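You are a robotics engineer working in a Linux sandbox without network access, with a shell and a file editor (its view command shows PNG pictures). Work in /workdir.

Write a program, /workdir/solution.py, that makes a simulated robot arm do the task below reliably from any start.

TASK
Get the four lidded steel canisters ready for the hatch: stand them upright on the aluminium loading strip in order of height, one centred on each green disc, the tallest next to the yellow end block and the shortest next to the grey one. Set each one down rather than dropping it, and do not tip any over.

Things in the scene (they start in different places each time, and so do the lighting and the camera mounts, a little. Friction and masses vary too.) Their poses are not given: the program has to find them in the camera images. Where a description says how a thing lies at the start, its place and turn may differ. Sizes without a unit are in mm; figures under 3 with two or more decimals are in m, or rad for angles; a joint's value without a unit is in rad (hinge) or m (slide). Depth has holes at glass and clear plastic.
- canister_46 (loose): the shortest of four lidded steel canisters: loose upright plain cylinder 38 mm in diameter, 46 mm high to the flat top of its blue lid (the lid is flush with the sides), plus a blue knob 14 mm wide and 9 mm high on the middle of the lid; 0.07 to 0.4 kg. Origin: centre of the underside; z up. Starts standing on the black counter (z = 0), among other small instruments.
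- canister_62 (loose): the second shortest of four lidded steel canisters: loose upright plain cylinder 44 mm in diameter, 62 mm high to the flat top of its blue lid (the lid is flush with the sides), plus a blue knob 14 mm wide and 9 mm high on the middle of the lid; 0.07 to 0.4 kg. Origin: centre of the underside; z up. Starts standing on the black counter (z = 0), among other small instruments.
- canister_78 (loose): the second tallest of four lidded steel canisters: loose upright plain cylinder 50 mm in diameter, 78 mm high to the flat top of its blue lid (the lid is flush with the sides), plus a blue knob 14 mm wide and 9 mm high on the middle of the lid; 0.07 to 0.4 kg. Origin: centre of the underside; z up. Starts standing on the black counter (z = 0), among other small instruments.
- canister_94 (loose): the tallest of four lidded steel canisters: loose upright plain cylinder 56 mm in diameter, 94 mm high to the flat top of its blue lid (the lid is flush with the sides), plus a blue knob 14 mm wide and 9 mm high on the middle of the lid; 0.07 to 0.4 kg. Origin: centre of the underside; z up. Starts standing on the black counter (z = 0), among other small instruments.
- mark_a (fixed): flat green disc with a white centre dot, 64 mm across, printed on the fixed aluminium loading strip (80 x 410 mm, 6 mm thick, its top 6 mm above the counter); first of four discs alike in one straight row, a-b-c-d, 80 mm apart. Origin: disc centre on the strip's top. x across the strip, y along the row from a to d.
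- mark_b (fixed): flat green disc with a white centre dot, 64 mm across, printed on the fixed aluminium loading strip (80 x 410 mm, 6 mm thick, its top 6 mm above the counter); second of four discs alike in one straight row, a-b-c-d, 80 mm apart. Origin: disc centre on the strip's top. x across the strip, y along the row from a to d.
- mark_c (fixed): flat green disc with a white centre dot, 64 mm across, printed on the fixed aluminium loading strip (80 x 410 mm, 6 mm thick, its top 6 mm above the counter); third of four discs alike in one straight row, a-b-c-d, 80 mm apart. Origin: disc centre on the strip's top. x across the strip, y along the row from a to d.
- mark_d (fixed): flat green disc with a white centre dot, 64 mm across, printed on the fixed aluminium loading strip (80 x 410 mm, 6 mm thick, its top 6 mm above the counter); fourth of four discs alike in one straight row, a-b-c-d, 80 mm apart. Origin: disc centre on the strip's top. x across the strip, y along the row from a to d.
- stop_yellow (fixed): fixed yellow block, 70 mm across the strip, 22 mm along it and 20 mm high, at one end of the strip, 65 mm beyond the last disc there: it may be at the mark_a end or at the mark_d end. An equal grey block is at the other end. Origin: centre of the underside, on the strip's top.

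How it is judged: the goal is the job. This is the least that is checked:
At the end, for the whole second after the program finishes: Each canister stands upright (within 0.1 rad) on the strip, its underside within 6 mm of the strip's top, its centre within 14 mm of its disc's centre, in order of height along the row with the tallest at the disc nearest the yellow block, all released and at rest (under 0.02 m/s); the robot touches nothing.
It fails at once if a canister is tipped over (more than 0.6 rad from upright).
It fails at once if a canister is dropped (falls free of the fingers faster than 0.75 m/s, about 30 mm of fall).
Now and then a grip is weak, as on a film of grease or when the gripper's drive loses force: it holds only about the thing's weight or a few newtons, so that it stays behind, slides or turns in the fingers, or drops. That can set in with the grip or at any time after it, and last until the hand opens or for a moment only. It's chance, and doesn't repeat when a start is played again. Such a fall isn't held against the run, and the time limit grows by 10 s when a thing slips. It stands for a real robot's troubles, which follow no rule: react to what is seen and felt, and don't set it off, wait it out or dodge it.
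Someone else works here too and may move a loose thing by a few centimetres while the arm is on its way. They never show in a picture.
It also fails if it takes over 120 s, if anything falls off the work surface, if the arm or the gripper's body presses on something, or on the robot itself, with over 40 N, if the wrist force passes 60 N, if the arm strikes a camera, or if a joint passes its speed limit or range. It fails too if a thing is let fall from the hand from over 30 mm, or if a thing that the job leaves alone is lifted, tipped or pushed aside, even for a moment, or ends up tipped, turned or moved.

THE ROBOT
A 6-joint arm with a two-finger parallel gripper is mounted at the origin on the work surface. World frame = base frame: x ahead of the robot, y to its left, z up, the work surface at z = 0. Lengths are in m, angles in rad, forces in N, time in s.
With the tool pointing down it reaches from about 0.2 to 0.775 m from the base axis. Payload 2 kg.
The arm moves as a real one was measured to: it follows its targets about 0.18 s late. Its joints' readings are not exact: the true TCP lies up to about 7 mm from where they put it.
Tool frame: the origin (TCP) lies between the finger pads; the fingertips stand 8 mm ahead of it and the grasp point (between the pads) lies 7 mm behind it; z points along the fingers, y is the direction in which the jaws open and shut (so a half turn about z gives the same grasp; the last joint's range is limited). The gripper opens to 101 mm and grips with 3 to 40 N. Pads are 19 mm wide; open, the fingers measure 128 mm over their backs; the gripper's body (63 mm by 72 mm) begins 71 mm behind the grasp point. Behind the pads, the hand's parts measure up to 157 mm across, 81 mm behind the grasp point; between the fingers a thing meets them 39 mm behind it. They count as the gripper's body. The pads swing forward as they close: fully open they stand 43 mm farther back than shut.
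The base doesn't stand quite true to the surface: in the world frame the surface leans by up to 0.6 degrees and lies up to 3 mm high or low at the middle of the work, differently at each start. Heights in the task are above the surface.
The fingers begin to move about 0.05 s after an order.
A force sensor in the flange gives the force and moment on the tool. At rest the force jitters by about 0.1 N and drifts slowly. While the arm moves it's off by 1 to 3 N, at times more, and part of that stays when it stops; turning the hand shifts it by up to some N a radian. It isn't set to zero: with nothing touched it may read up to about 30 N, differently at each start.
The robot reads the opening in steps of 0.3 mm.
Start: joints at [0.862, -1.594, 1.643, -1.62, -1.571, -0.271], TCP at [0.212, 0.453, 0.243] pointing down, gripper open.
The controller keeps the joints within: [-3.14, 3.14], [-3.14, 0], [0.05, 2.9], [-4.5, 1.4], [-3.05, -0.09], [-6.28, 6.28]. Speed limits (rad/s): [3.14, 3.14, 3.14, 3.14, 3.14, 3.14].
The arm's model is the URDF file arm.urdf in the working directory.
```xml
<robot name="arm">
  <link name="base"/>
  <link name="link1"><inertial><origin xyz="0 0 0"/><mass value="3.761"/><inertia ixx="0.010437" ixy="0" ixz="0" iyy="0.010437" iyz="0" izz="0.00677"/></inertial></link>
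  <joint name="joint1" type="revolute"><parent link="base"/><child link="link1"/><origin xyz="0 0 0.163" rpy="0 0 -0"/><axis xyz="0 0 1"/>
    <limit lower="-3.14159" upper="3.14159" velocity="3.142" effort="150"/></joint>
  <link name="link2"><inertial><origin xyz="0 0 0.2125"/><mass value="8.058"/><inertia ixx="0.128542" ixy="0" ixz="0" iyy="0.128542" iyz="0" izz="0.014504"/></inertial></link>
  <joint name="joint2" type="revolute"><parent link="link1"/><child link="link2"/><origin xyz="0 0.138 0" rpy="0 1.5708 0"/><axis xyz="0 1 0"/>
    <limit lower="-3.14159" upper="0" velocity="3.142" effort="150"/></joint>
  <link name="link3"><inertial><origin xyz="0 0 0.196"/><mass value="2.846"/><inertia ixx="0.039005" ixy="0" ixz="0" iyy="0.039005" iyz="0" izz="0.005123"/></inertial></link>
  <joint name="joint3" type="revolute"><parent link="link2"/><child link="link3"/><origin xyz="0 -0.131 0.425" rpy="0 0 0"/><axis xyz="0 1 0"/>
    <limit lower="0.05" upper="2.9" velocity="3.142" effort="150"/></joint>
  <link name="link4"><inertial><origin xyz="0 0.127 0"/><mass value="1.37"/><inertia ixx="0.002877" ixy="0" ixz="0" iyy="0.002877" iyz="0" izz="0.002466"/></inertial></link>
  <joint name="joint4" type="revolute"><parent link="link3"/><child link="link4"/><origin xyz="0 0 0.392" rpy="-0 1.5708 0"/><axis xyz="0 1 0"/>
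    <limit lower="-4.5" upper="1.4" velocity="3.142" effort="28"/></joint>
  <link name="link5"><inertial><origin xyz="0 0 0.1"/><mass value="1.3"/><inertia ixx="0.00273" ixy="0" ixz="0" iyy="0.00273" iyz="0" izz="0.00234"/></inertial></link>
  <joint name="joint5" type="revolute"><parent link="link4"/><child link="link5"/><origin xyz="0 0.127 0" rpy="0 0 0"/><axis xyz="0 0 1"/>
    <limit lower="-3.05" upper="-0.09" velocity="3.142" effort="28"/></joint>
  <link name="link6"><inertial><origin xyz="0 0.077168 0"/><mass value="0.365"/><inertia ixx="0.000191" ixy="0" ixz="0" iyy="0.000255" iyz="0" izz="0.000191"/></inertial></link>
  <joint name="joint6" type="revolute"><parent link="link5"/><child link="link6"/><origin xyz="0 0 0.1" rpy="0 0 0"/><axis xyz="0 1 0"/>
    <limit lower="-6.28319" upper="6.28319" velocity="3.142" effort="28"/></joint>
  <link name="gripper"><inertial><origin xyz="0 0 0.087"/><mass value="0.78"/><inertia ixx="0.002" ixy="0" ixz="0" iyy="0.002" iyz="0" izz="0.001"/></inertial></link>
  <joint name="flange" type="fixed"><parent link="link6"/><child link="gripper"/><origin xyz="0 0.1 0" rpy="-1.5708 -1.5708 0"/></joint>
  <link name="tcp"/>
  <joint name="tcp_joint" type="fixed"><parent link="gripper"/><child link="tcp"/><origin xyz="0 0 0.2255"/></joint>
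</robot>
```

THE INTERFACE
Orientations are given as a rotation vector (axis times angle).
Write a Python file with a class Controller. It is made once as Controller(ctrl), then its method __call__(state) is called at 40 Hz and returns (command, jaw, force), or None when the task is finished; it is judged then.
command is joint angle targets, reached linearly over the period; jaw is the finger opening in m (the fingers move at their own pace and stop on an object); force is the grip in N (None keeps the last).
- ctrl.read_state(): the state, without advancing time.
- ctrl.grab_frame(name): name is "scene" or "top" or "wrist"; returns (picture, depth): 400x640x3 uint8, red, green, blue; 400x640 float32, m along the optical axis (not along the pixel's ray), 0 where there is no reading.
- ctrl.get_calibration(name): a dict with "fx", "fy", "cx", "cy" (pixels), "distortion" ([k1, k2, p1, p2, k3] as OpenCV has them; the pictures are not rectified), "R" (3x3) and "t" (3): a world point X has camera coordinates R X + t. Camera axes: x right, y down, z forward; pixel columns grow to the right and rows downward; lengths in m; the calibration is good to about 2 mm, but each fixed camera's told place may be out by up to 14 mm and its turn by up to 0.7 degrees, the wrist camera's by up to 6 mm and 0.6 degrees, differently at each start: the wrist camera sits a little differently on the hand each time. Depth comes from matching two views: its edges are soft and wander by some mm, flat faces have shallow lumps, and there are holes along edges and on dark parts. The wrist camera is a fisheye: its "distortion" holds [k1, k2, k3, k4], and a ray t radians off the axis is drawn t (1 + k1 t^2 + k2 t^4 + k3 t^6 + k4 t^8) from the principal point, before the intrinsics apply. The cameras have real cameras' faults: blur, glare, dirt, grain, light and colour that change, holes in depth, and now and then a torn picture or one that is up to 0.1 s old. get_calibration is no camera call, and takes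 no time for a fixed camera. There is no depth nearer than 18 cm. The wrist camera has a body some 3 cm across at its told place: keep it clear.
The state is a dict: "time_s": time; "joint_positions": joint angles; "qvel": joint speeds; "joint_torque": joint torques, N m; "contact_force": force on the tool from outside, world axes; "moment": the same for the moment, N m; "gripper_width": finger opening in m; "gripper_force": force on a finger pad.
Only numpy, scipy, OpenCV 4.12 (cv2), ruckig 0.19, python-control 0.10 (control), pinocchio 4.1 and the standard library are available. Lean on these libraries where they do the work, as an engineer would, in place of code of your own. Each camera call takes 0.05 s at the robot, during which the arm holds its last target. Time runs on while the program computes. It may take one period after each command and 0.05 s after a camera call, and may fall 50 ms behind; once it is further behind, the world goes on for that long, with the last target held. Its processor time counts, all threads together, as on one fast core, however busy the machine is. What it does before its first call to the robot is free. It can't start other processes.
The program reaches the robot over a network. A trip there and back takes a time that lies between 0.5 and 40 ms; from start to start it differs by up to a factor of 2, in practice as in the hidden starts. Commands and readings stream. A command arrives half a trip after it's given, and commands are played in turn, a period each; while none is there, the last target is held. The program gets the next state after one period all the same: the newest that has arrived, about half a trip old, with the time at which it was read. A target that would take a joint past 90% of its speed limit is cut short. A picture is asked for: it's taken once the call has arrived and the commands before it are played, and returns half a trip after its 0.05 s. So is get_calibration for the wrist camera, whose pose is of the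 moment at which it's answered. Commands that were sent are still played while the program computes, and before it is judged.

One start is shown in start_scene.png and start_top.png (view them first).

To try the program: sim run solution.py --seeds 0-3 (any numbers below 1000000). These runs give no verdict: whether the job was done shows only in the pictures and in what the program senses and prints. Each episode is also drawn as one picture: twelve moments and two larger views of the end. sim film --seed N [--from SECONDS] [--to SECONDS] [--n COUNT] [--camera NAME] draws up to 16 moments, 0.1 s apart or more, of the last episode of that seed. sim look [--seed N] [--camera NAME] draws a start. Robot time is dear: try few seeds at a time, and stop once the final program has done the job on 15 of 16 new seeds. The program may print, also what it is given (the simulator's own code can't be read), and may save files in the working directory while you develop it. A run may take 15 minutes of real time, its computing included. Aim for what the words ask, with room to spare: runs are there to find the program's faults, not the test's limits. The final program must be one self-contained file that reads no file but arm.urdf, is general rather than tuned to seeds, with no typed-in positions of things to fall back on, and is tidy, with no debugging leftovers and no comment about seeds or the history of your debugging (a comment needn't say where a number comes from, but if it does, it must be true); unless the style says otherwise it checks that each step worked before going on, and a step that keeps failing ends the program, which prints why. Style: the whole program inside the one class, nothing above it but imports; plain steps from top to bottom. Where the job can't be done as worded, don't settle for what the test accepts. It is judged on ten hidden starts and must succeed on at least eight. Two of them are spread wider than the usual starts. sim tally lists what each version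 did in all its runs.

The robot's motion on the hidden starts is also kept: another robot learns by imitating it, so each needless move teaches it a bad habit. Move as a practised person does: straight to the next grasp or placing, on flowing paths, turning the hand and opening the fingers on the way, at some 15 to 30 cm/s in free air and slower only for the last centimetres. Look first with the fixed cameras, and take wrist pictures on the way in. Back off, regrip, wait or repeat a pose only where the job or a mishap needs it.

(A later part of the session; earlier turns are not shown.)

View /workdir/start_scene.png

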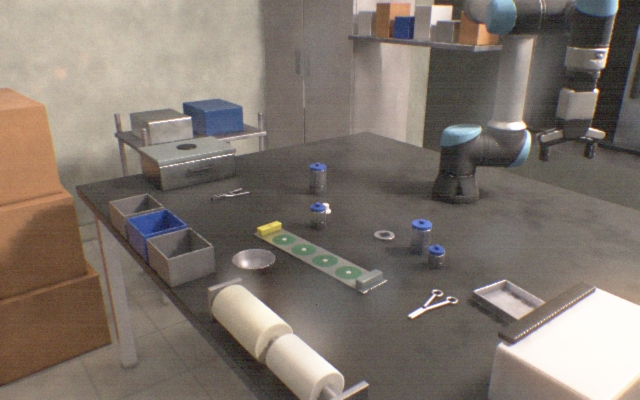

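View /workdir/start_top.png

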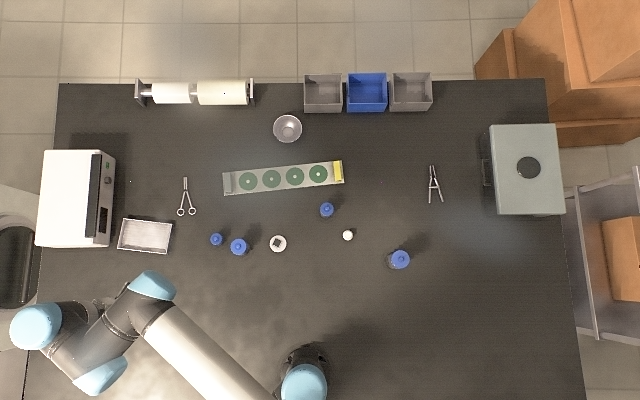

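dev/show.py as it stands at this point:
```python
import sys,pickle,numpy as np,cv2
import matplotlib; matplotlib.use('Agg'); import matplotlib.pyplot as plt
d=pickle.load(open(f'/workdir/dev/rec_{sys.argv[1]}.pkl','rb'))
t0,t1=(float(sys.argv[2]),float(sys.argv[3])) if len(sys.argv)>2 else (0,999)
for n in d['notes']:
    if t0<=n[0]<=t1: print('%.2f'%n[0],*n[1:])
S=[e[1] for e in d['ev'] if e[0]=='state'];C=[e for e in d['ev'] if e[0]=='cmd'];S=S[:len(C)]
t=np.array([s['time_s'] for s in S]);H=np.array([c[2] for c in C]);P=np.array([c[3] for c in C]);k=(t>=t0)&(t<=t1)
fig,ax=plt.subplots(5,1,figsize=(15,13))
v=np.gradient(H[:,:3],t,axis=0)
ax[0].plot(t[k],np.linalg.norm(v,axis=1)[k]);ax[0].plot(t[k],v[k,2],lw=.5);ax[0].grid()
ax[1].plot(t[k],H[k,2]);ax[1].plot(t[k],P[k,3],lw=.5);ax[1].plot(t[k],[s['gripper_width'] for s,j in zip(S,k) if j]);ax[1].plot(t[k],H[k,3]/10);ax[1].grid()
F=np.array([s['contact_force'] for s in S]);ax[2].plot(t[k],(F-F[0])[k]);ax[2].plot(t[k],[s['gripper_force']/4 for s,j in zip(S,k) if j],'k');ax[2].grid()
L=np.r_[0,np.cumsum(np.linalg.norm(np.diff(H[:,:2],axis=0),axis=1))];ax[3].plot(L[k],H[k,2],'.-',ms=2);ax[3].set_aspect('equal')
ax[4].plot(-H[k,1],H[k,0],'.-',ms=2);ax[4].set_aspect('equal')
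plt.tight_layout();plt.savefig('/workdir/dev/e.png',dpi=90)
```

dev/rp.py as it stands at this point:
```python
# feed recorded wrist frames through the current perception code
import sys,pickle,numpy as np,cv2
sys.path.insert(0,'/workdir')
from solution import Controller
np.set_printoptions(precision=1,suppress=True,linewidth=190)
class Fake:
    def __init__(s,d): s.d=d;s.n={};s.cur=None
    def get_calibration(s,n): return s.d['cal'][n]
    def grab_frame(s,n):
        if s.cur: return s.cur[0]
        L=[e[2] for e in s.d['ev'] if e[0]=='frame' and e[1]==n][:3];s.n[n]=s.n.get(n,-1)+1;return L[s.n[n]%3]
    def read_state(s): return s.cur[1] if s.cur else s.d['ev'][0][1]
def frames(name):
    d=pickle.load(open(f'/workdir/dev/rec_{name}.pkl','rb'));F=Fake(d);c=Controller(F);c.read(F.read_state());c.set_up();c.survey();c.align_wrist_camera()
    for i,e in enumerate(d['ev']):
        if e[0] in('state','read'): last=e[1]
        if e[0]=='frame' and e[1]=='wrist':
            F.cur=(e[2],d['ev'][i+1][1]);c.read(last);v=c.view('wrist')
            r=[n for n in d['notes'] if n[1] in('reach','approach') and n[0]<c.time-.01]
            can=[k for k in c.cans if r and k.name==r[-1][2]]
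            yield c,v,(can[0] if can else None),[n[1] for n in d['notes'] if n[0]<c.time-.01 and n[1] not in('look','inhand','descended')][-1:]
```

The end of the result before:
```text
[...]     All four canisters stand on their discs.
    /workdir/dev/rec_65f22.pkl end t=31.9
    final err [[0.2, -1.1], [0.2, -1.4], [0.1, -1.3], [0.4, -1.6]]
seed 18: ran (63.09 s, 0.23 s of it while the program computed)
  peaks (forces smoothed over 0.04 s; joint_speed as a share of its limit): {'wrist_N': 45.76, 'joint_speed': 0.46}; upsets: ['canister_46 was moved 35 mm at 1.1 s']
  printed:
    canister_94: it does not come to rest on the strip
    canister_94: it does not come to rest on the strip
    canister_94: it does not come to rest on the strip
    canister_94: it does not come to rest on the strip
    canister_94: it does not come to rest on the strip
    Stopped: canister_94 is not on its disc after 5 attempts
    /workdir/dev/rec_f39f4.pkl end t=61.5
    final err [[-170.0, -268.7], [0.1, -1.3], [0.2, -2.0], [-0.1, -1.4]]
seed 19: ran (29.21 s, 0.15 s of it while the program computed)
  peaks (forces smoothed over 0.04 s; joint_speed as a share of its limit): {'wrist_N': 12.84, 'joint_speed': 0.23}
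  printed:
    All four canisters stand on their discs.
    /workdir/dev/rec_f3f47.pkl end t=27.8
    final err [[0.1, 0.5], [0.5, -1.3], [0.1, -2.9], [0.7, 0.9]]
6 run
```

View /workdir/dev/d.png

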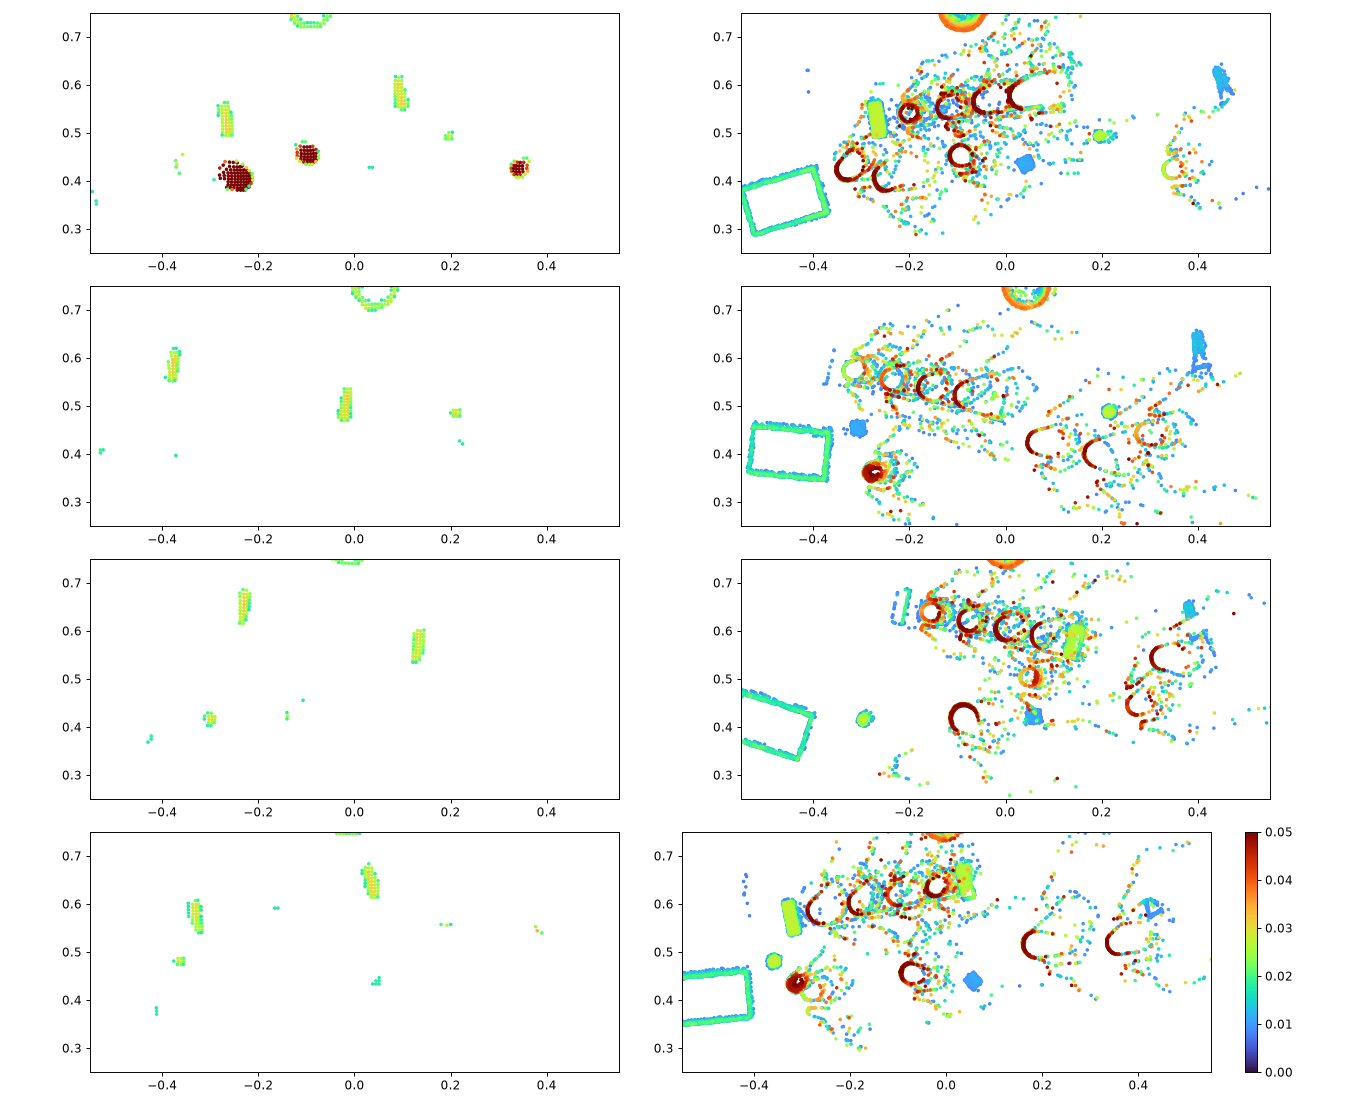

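```bash
cd /workdir/dev; python3 show.py 518b0 5 12; echo; python3 show.py f39f4 18 32; cp e.png e18.png; echo;  python3 show.py 65f22 | grep -n -A22 -m1 "approach canister_62"
cat > r4.py <<'E'
from rp import *
name,t0,t1=sys.argv[1],float(sys.argv[2]),float(sys.argv[3])
ims=[]
for c,v,can,ph in frames(name):
  if t0<=c.time<=t1:
    e=v.picture[...,::-1].copy()
    for b in c.blobs(v,'blue'):
       for u in b.edge: cv2.circle(e,tuple((u+.5).astype(int)),0,(0,0,255),-1)
    e=cv2.resize(e[100:330,220:470],None,fx=1.4,fy=1.4);cv2.putText(e,'%.2f %s'%(c.time,ph),(5,15),0,.5,(0,255,255));ims.append(e)
ims=ims[:12];ims+=[ims[0]*0]*(-len(ims)%4)
cv2.imwrite(sys.argv[4],np.vstack([np.hstack(ims[i:i+4]) for i in range(0,len(ims),4)]))
E
python3 r4.py 518b0 5 12 d.png; python3 r4.py f39f4 20 30 d2.png
```

View /workdir/dev/d.png

View /workdir/dev/d2.png

View /workdir/dev/e18.png

```text
6.20 inhand ([1.0, 0.1, 21.5], [0.0, 0.3, 20.0])
6.20 look False hand [604.0, -136.0, 70.0] 77 g 1.0 [442.3, 204.9] disc [617.6, -165.4]
6.48 inhand ([1.5, 0.5, 21.5], [3.2, 0.2, 24.2])
6.48 look False hand [616.0, -163.0, 66.0] 77 g 1.0 [442.3, 204.9] disc [617.6, -165.4]
6.48 set_down canister_46
7.38 descended True 0.8
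7.38 release canister_46
7.65 inhand ([-0.1, -0.1, 20.9], [-1.2, 0.0, 19.3])
7.65 approach canister_94
8.79 look True hand [544.0, -180.0, 131.0] 77 g 0.6 [511.9, -187.4] disc [673.5, 68.0]
9.11 look False hand [515.0, -186.0, 123.0] 77 g 0.5 [511.9, -187.4] disc [673.5, 68.0]
9.17 look False hand [513.0, -187.0, 120.0] 77 g 0.5 [511.9, -187.4] disc [673.5, 68.0]
9.17 recover canister_94
10.21 look False hand [512.0, -187.0, 133.0] 77 g 0.3 [511.9, -187.4] disc [673.5, 68.0]
10.95 look False hand [512.0, -187.0, 179.0] 77 g 0.2 [511.9, -187.4] disc [673.5, 68.0]
11.96 look True hand [489.0, -283.0, 220.0] 77 g -0.5 [510.3, -188.7] disc [673.5, 68.0]
11.96 approach canister_94

18.52 inhand ([1.4, -0.6, 22.9], [1.4, -0.6, 22.9])
18.52 look False hand [590.0, 36.0, 87.0] 99 g 5.9 [468.4, 21.4] disc [619.2, 41.5]
18.82 inhand ([1.7, -0.4, 22.9], [0.8, -0.2, 21.6])
18.82 look False hand [617.0, 40.0, 82.0] 99 g 6.0 [468.4, 21.4] disc [618.8, 41.3]
18.82 set_down canister_62
19.64 descended True 1.7
19.64 release canister_62
19.92 inhand ([-0.3, -0.2, 21.4], [0.2, -0.3, 22.2])
19.92 approach canister_94
21.34 look True hand [455.0, -57.0, 136.0] 99 g 4.6 [431.7, -69.5] disc [595.2, 199.8]
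21.60 look True hand [434.0, -68.0, 133.0] 99 g 4.3 [431.3, -69.7] disc [595.2, 199.8]
21.60 straddle canister_94
22.52 descended False 1.5
22.60 inhand ([1.3, -0.3, 26.1], [0.5, -0.1, 25.0])
22.60 grip canister_94
22.98 lift canister_94
23.46 inhand ([1.2, -0.7, 26.5], [0.7, -0.6, 25.7])
23.46 carry canister_94
25.03 inhand ([1.4, -0.6, 26.5], [0.8, -0.5, 25.6])
25.03 look False hand [573.0, 182.0, 124.0] 99 g 6.2 [430.7, -68.4] disc [595.2, 199.8]
25.31 inhand ([1.7, -0.4, 26.5], [0.4, -0.2, 24.7])
25.31 look False hand [593.0, 197.0, 124.0] 99 g 6.5 [430.7, -68.4] disc [595.2, 199.8]
25.31 set_down canister_94
25.88 descended True 21.1
25.96 inhand ([1.3, -0.4, 26.5], [0.6, -0.2, 25.5])
25.96 recover canister_94
29.76 descended True -5.2
30.11 inhand ([2.3, -1.2, 31.7], [0.5, -0.8, 29.3])
30.11 approach canister_94
30.11 straddle canister_94
30.48 descended False -1.2
30.57 inhand ([0.2, -0.2, 27.3], [-1.5, 0.2, 24.9])
30.57 grip canister_94
30.94 lift canister_94
31.42 inhand ([0.3, -1.0, 26.4], [-1.4, -0.7, 23.9])
31.42 carry canister_94

56:20.50 approach canister_62
57-22.14 look True hand [485.0, -138.0, 117.0] 93 g 4.4 [458.8, -152.2] disc [688.0, 79.0]
58-22.41 look True hand [462.0, -151.0, 111.0] 93 g 4.3 [457.6, -153.0] disc [688.0, 79.0]
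59-22.41 straddle canister_62
60-23.41 descended False 1.2
61-23.48 inhand ([1.0, -1.1, 22.6], [-0.6, -0.7, 20.1])
62-23.48 grip canister_62
63-23.82 lift canister_62
64-24.29 inhand ([7.3, -1.6, 22.9], [-0.8, 0.2, 9.0])
65-24.29 recover canister_62
66-25.51 look True hand [458.0, -153.0, 105.0] 93 g 4.1 [454.3, -153.3] disc [688.0, 79.0]
67-25.51 approach canister_62
68-25.57 look True hand [458.0, -153.0, 106.0] 93 g 4.0 [454.3, -153.3] disc [688.0, 79.0]
69-25.64 look True hand [458.0, -153.0, 106.0] 93 g 3.9 [454.3, -153.3] disc [688.0, 79.0]
70-25.64 straddle canister_62
71-26.74 descended False 1.3
72-26.81 inhand ([1.5, -0.9, 22.5], [-0.3, -0.5, 19.7])
73-26.81 grip canister_62
74-27.16 lift canister_62
75-27.62 inhand ([1.0, -0.1, 22.9], [-0.3, 0.2, 21.0])
76-27.62 carry canister_62
77-29.19 inhand ([1.1, -0.0, 22.9], [-1.0, 0.4, 19.7])
78-29.19 look False hand [664.0, 61.0, 85.0] 93 g 6.7 [453.4, -151.9] disc [688.0, 79.0]
```

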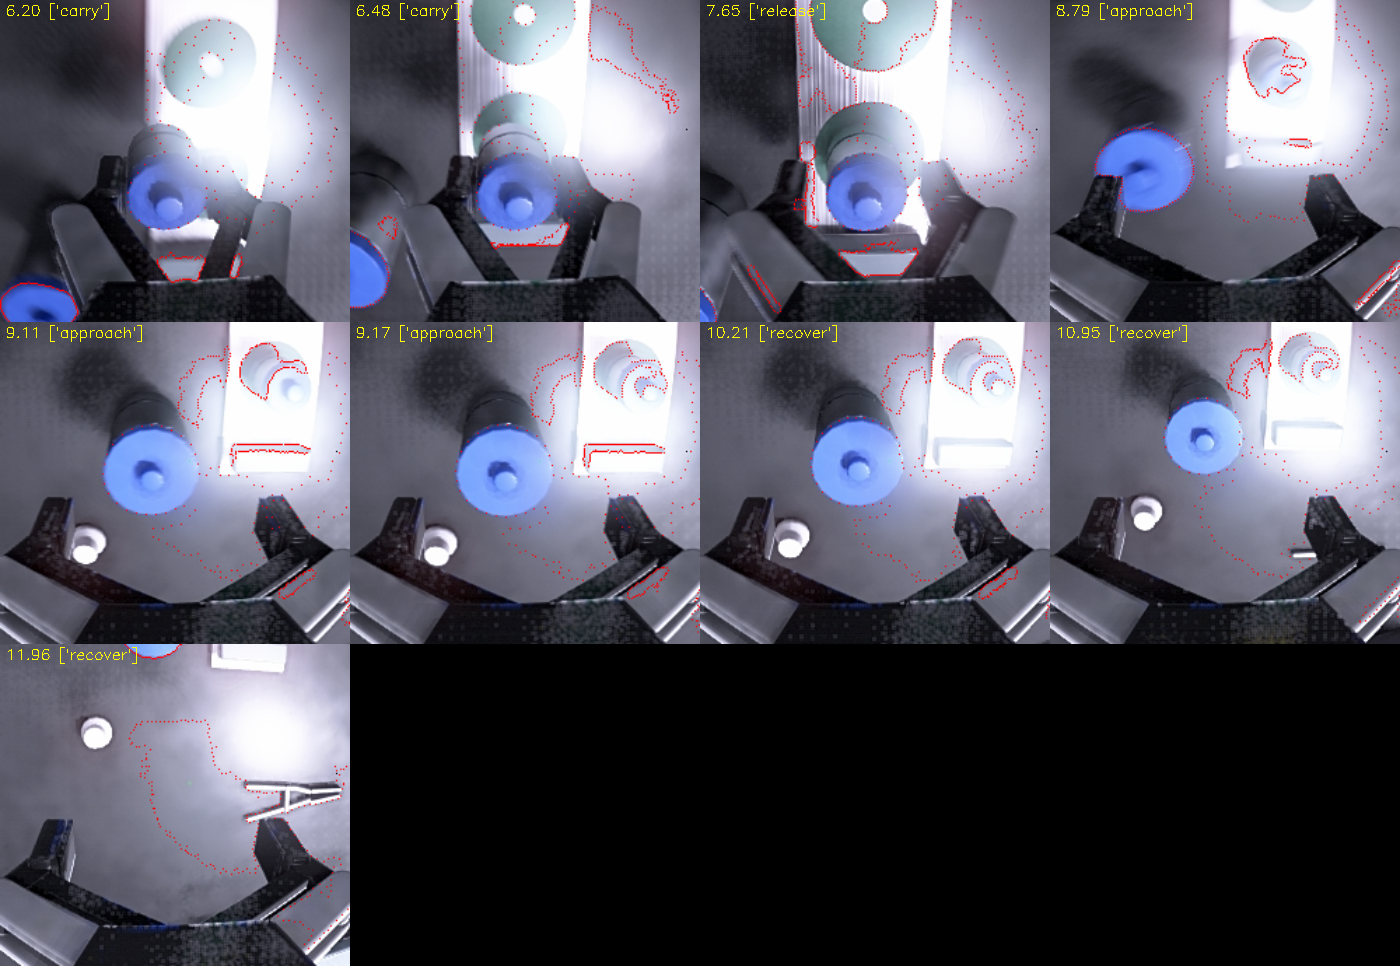

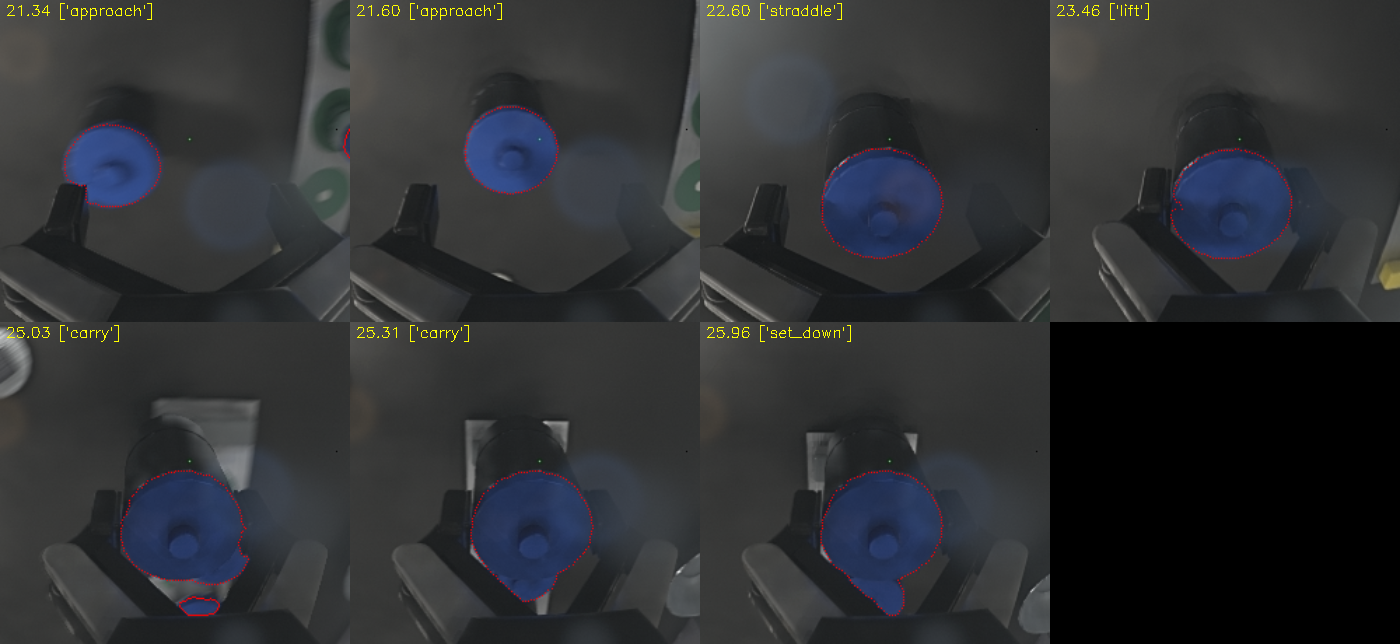

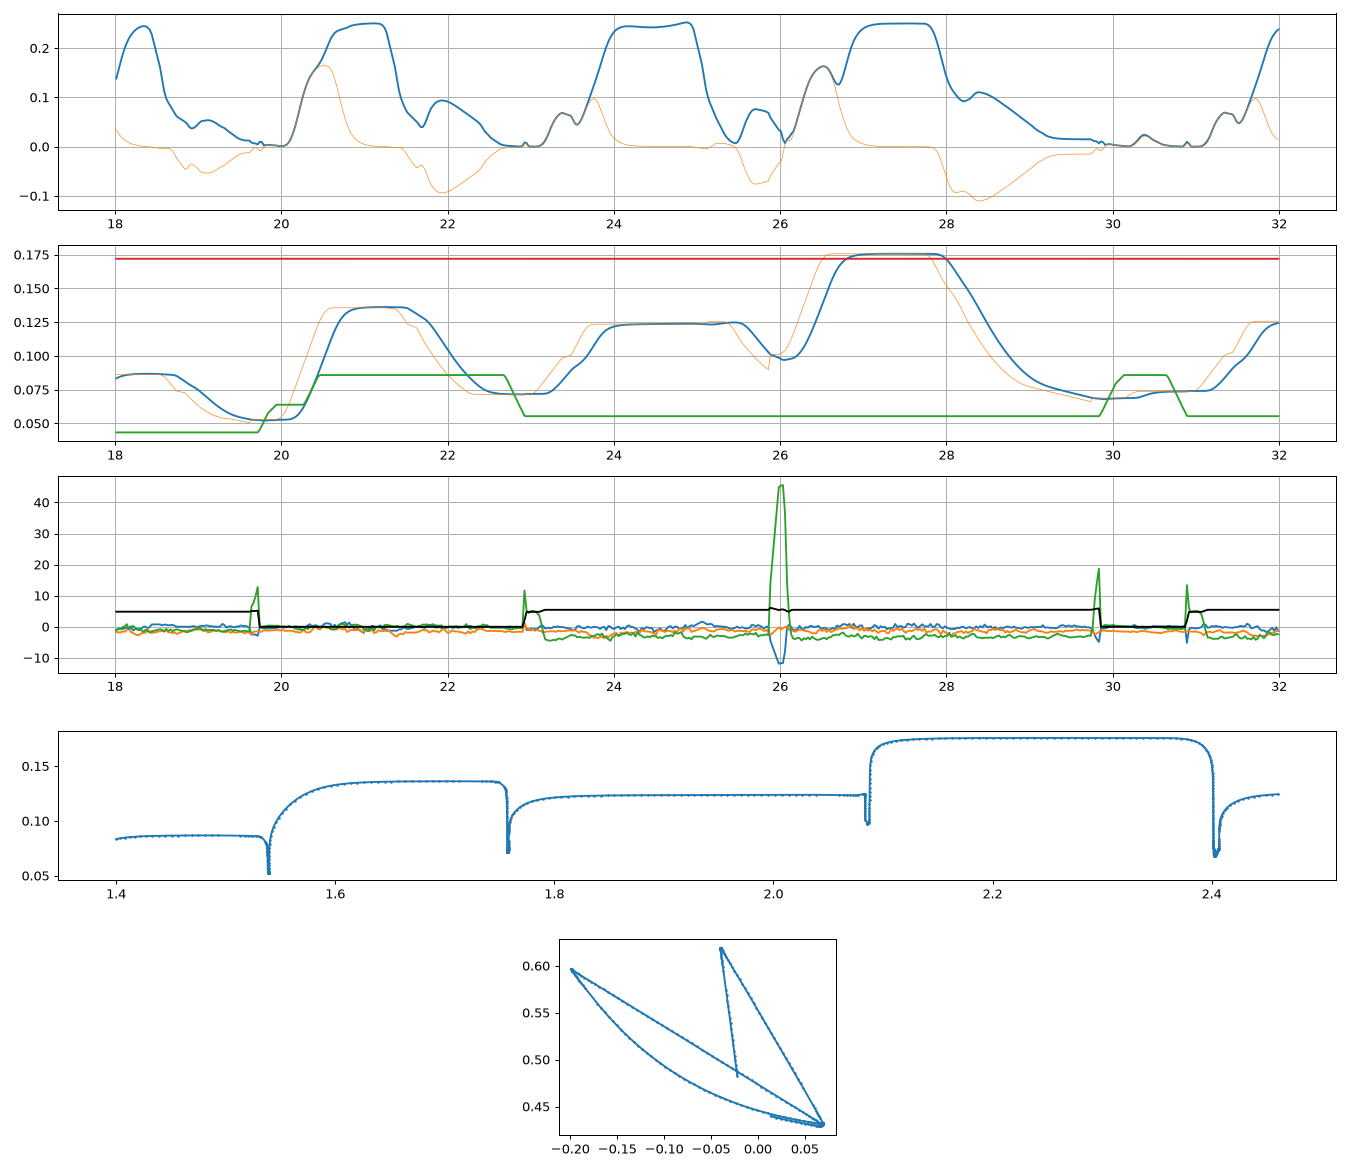

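```bash
cd /workdir/dev; cat > r5.py <<'E'
from rp import *
rows=[]
for name in sys.argv[1:]:
    d=pickle.load(open(f'/workdir/dev/rec_{name}.pkl','rb'));F=Fake(d);c=Controller(F);c.read(F.read_state());c.set_up();c.discs=None
    print(name,[e[1] for e in d['ev'] if e[0]=='frame'][:18])
    v=c.still_view('top');print(c.find_discs(v)*1e3,c.find_row(v),[(a.name,b*1e3) for a,b,_ in c.find_lids(v)])
    e=v.picture[...,::-1].copy()
    for col in('blue','green'):
      for b in c.blobs(v,col):
       for u in b.edge: cv2.circle(e,tuple((u+.5).astype(int)),0,(0,0,255),-1)
    z=cv2.applyColorMap(np.clip((v.depth-1.15)/.25*255,0,255).astype('u1'),cv2.COLORMAP_TURBO);z[v.depth==0]=0
    rows.append(cv2.resize(np.hstack([x[130:290,170:470] for x in (v.picture[...,::-1],e,z)]),None,fx=1.8,fy=1.8))
cv2.imwrite('d.png',np.vstack(rows))
E
python3 r5.py f39f4 4e793 518b0 b0b28
```

View /workdir/dev/d.png

```text
f39f4 ['top', 'top', 'top', 'wrist', 'wrist', 'wrist', 'wrist', 'wrist', 'wrist', 'wrist', 'wrist', 'wrist', 'wrist', 'wrist', 'wrist', 'wrist', 'wrist', 'wrist']
[[620.8  46.4]
 [608.8 125.1]
 [632.7 -32. ]] [[ 0.6  0.2]
 [ 0.6  0.1]
 [ 0.6  0. ]
 [ 0.6 -0. ]] [('canister_94', array([434.6, -63.9])), ('canister_78', array([ 495. , -182.8])), ('canister_62', array([471.3,  25.6])), ('canister_46', array([323. , 334.9]))]
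4e793 ['top', 'top', 'top', 'top', 'top', 'top', 'wrist', 'wrist', 'wrist', 'wrist', 'wrist', 'wrist', 'wrist', 'wrist', 'wrist', 'wrist', 'wrist', 'wrist']
[[529.9 123. ]
 [555.  -34.6]
 [518.1 202.1]
 [542.3  44.2]] [[ 0.6 -0. ]
 [ 0.5  0. ]
 [ 0.5  0.1]
 [ 0.5  0.2]] [('canister_78', array([407.7, 323.5]))]
518b0 ['top', 'top', 'top', 'wrist', 'wrist', 'wrist', 'wrist', 'wrist', 'wrist', 'wrist', 'wrist', 'wrist', 'wrist', 'wrist', 'wrist', 'wrist', 'wrist', 'wrist']
[[ 673.5   68. ]
 [ 655.2   -9.4]
 [ 636.5  -87. ]
 [ 617.9 -164.3]] [[ 0.7  0.1]
 [ 0.7 -0. ]
 [ 0.6 -0.1]
 [ 0.6 -0.2]] [('canister_94', array([ 508.9, -182.6])), ('canister_78', array([493.3, 391. ])), ('canister_62', array([551.9, 195.3])), ('canister_46', array([439. , 203.8]))]
b0b28 ['top', 'top', 'top', 'wrist', 'wrist', 'wrist', 'wrist', 'wrist', 'wrist', 'wrist', 'wrist', 'wrist', 'wrist', 'wrist', 'wrist', 'wrist', 'wrist', 'wrist']
[[ 545.4  100.6]
 [ 563.7   23.4]
 [ 600.9 -132.5]
 [ 582.1  -54.8]] [[ 0.5  0.1]
 [ 0.6  0. ]
 [ 0.6 -0.1]
 [ 0.6 -0.1]] [('canister_94', array([436.5, -58.4])), ('canister_78', array([414.2, 133. ])), ('canister_62', array([ 475.1, -306.9])), ('canister_46', array([427.1, 348.2]))]
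```

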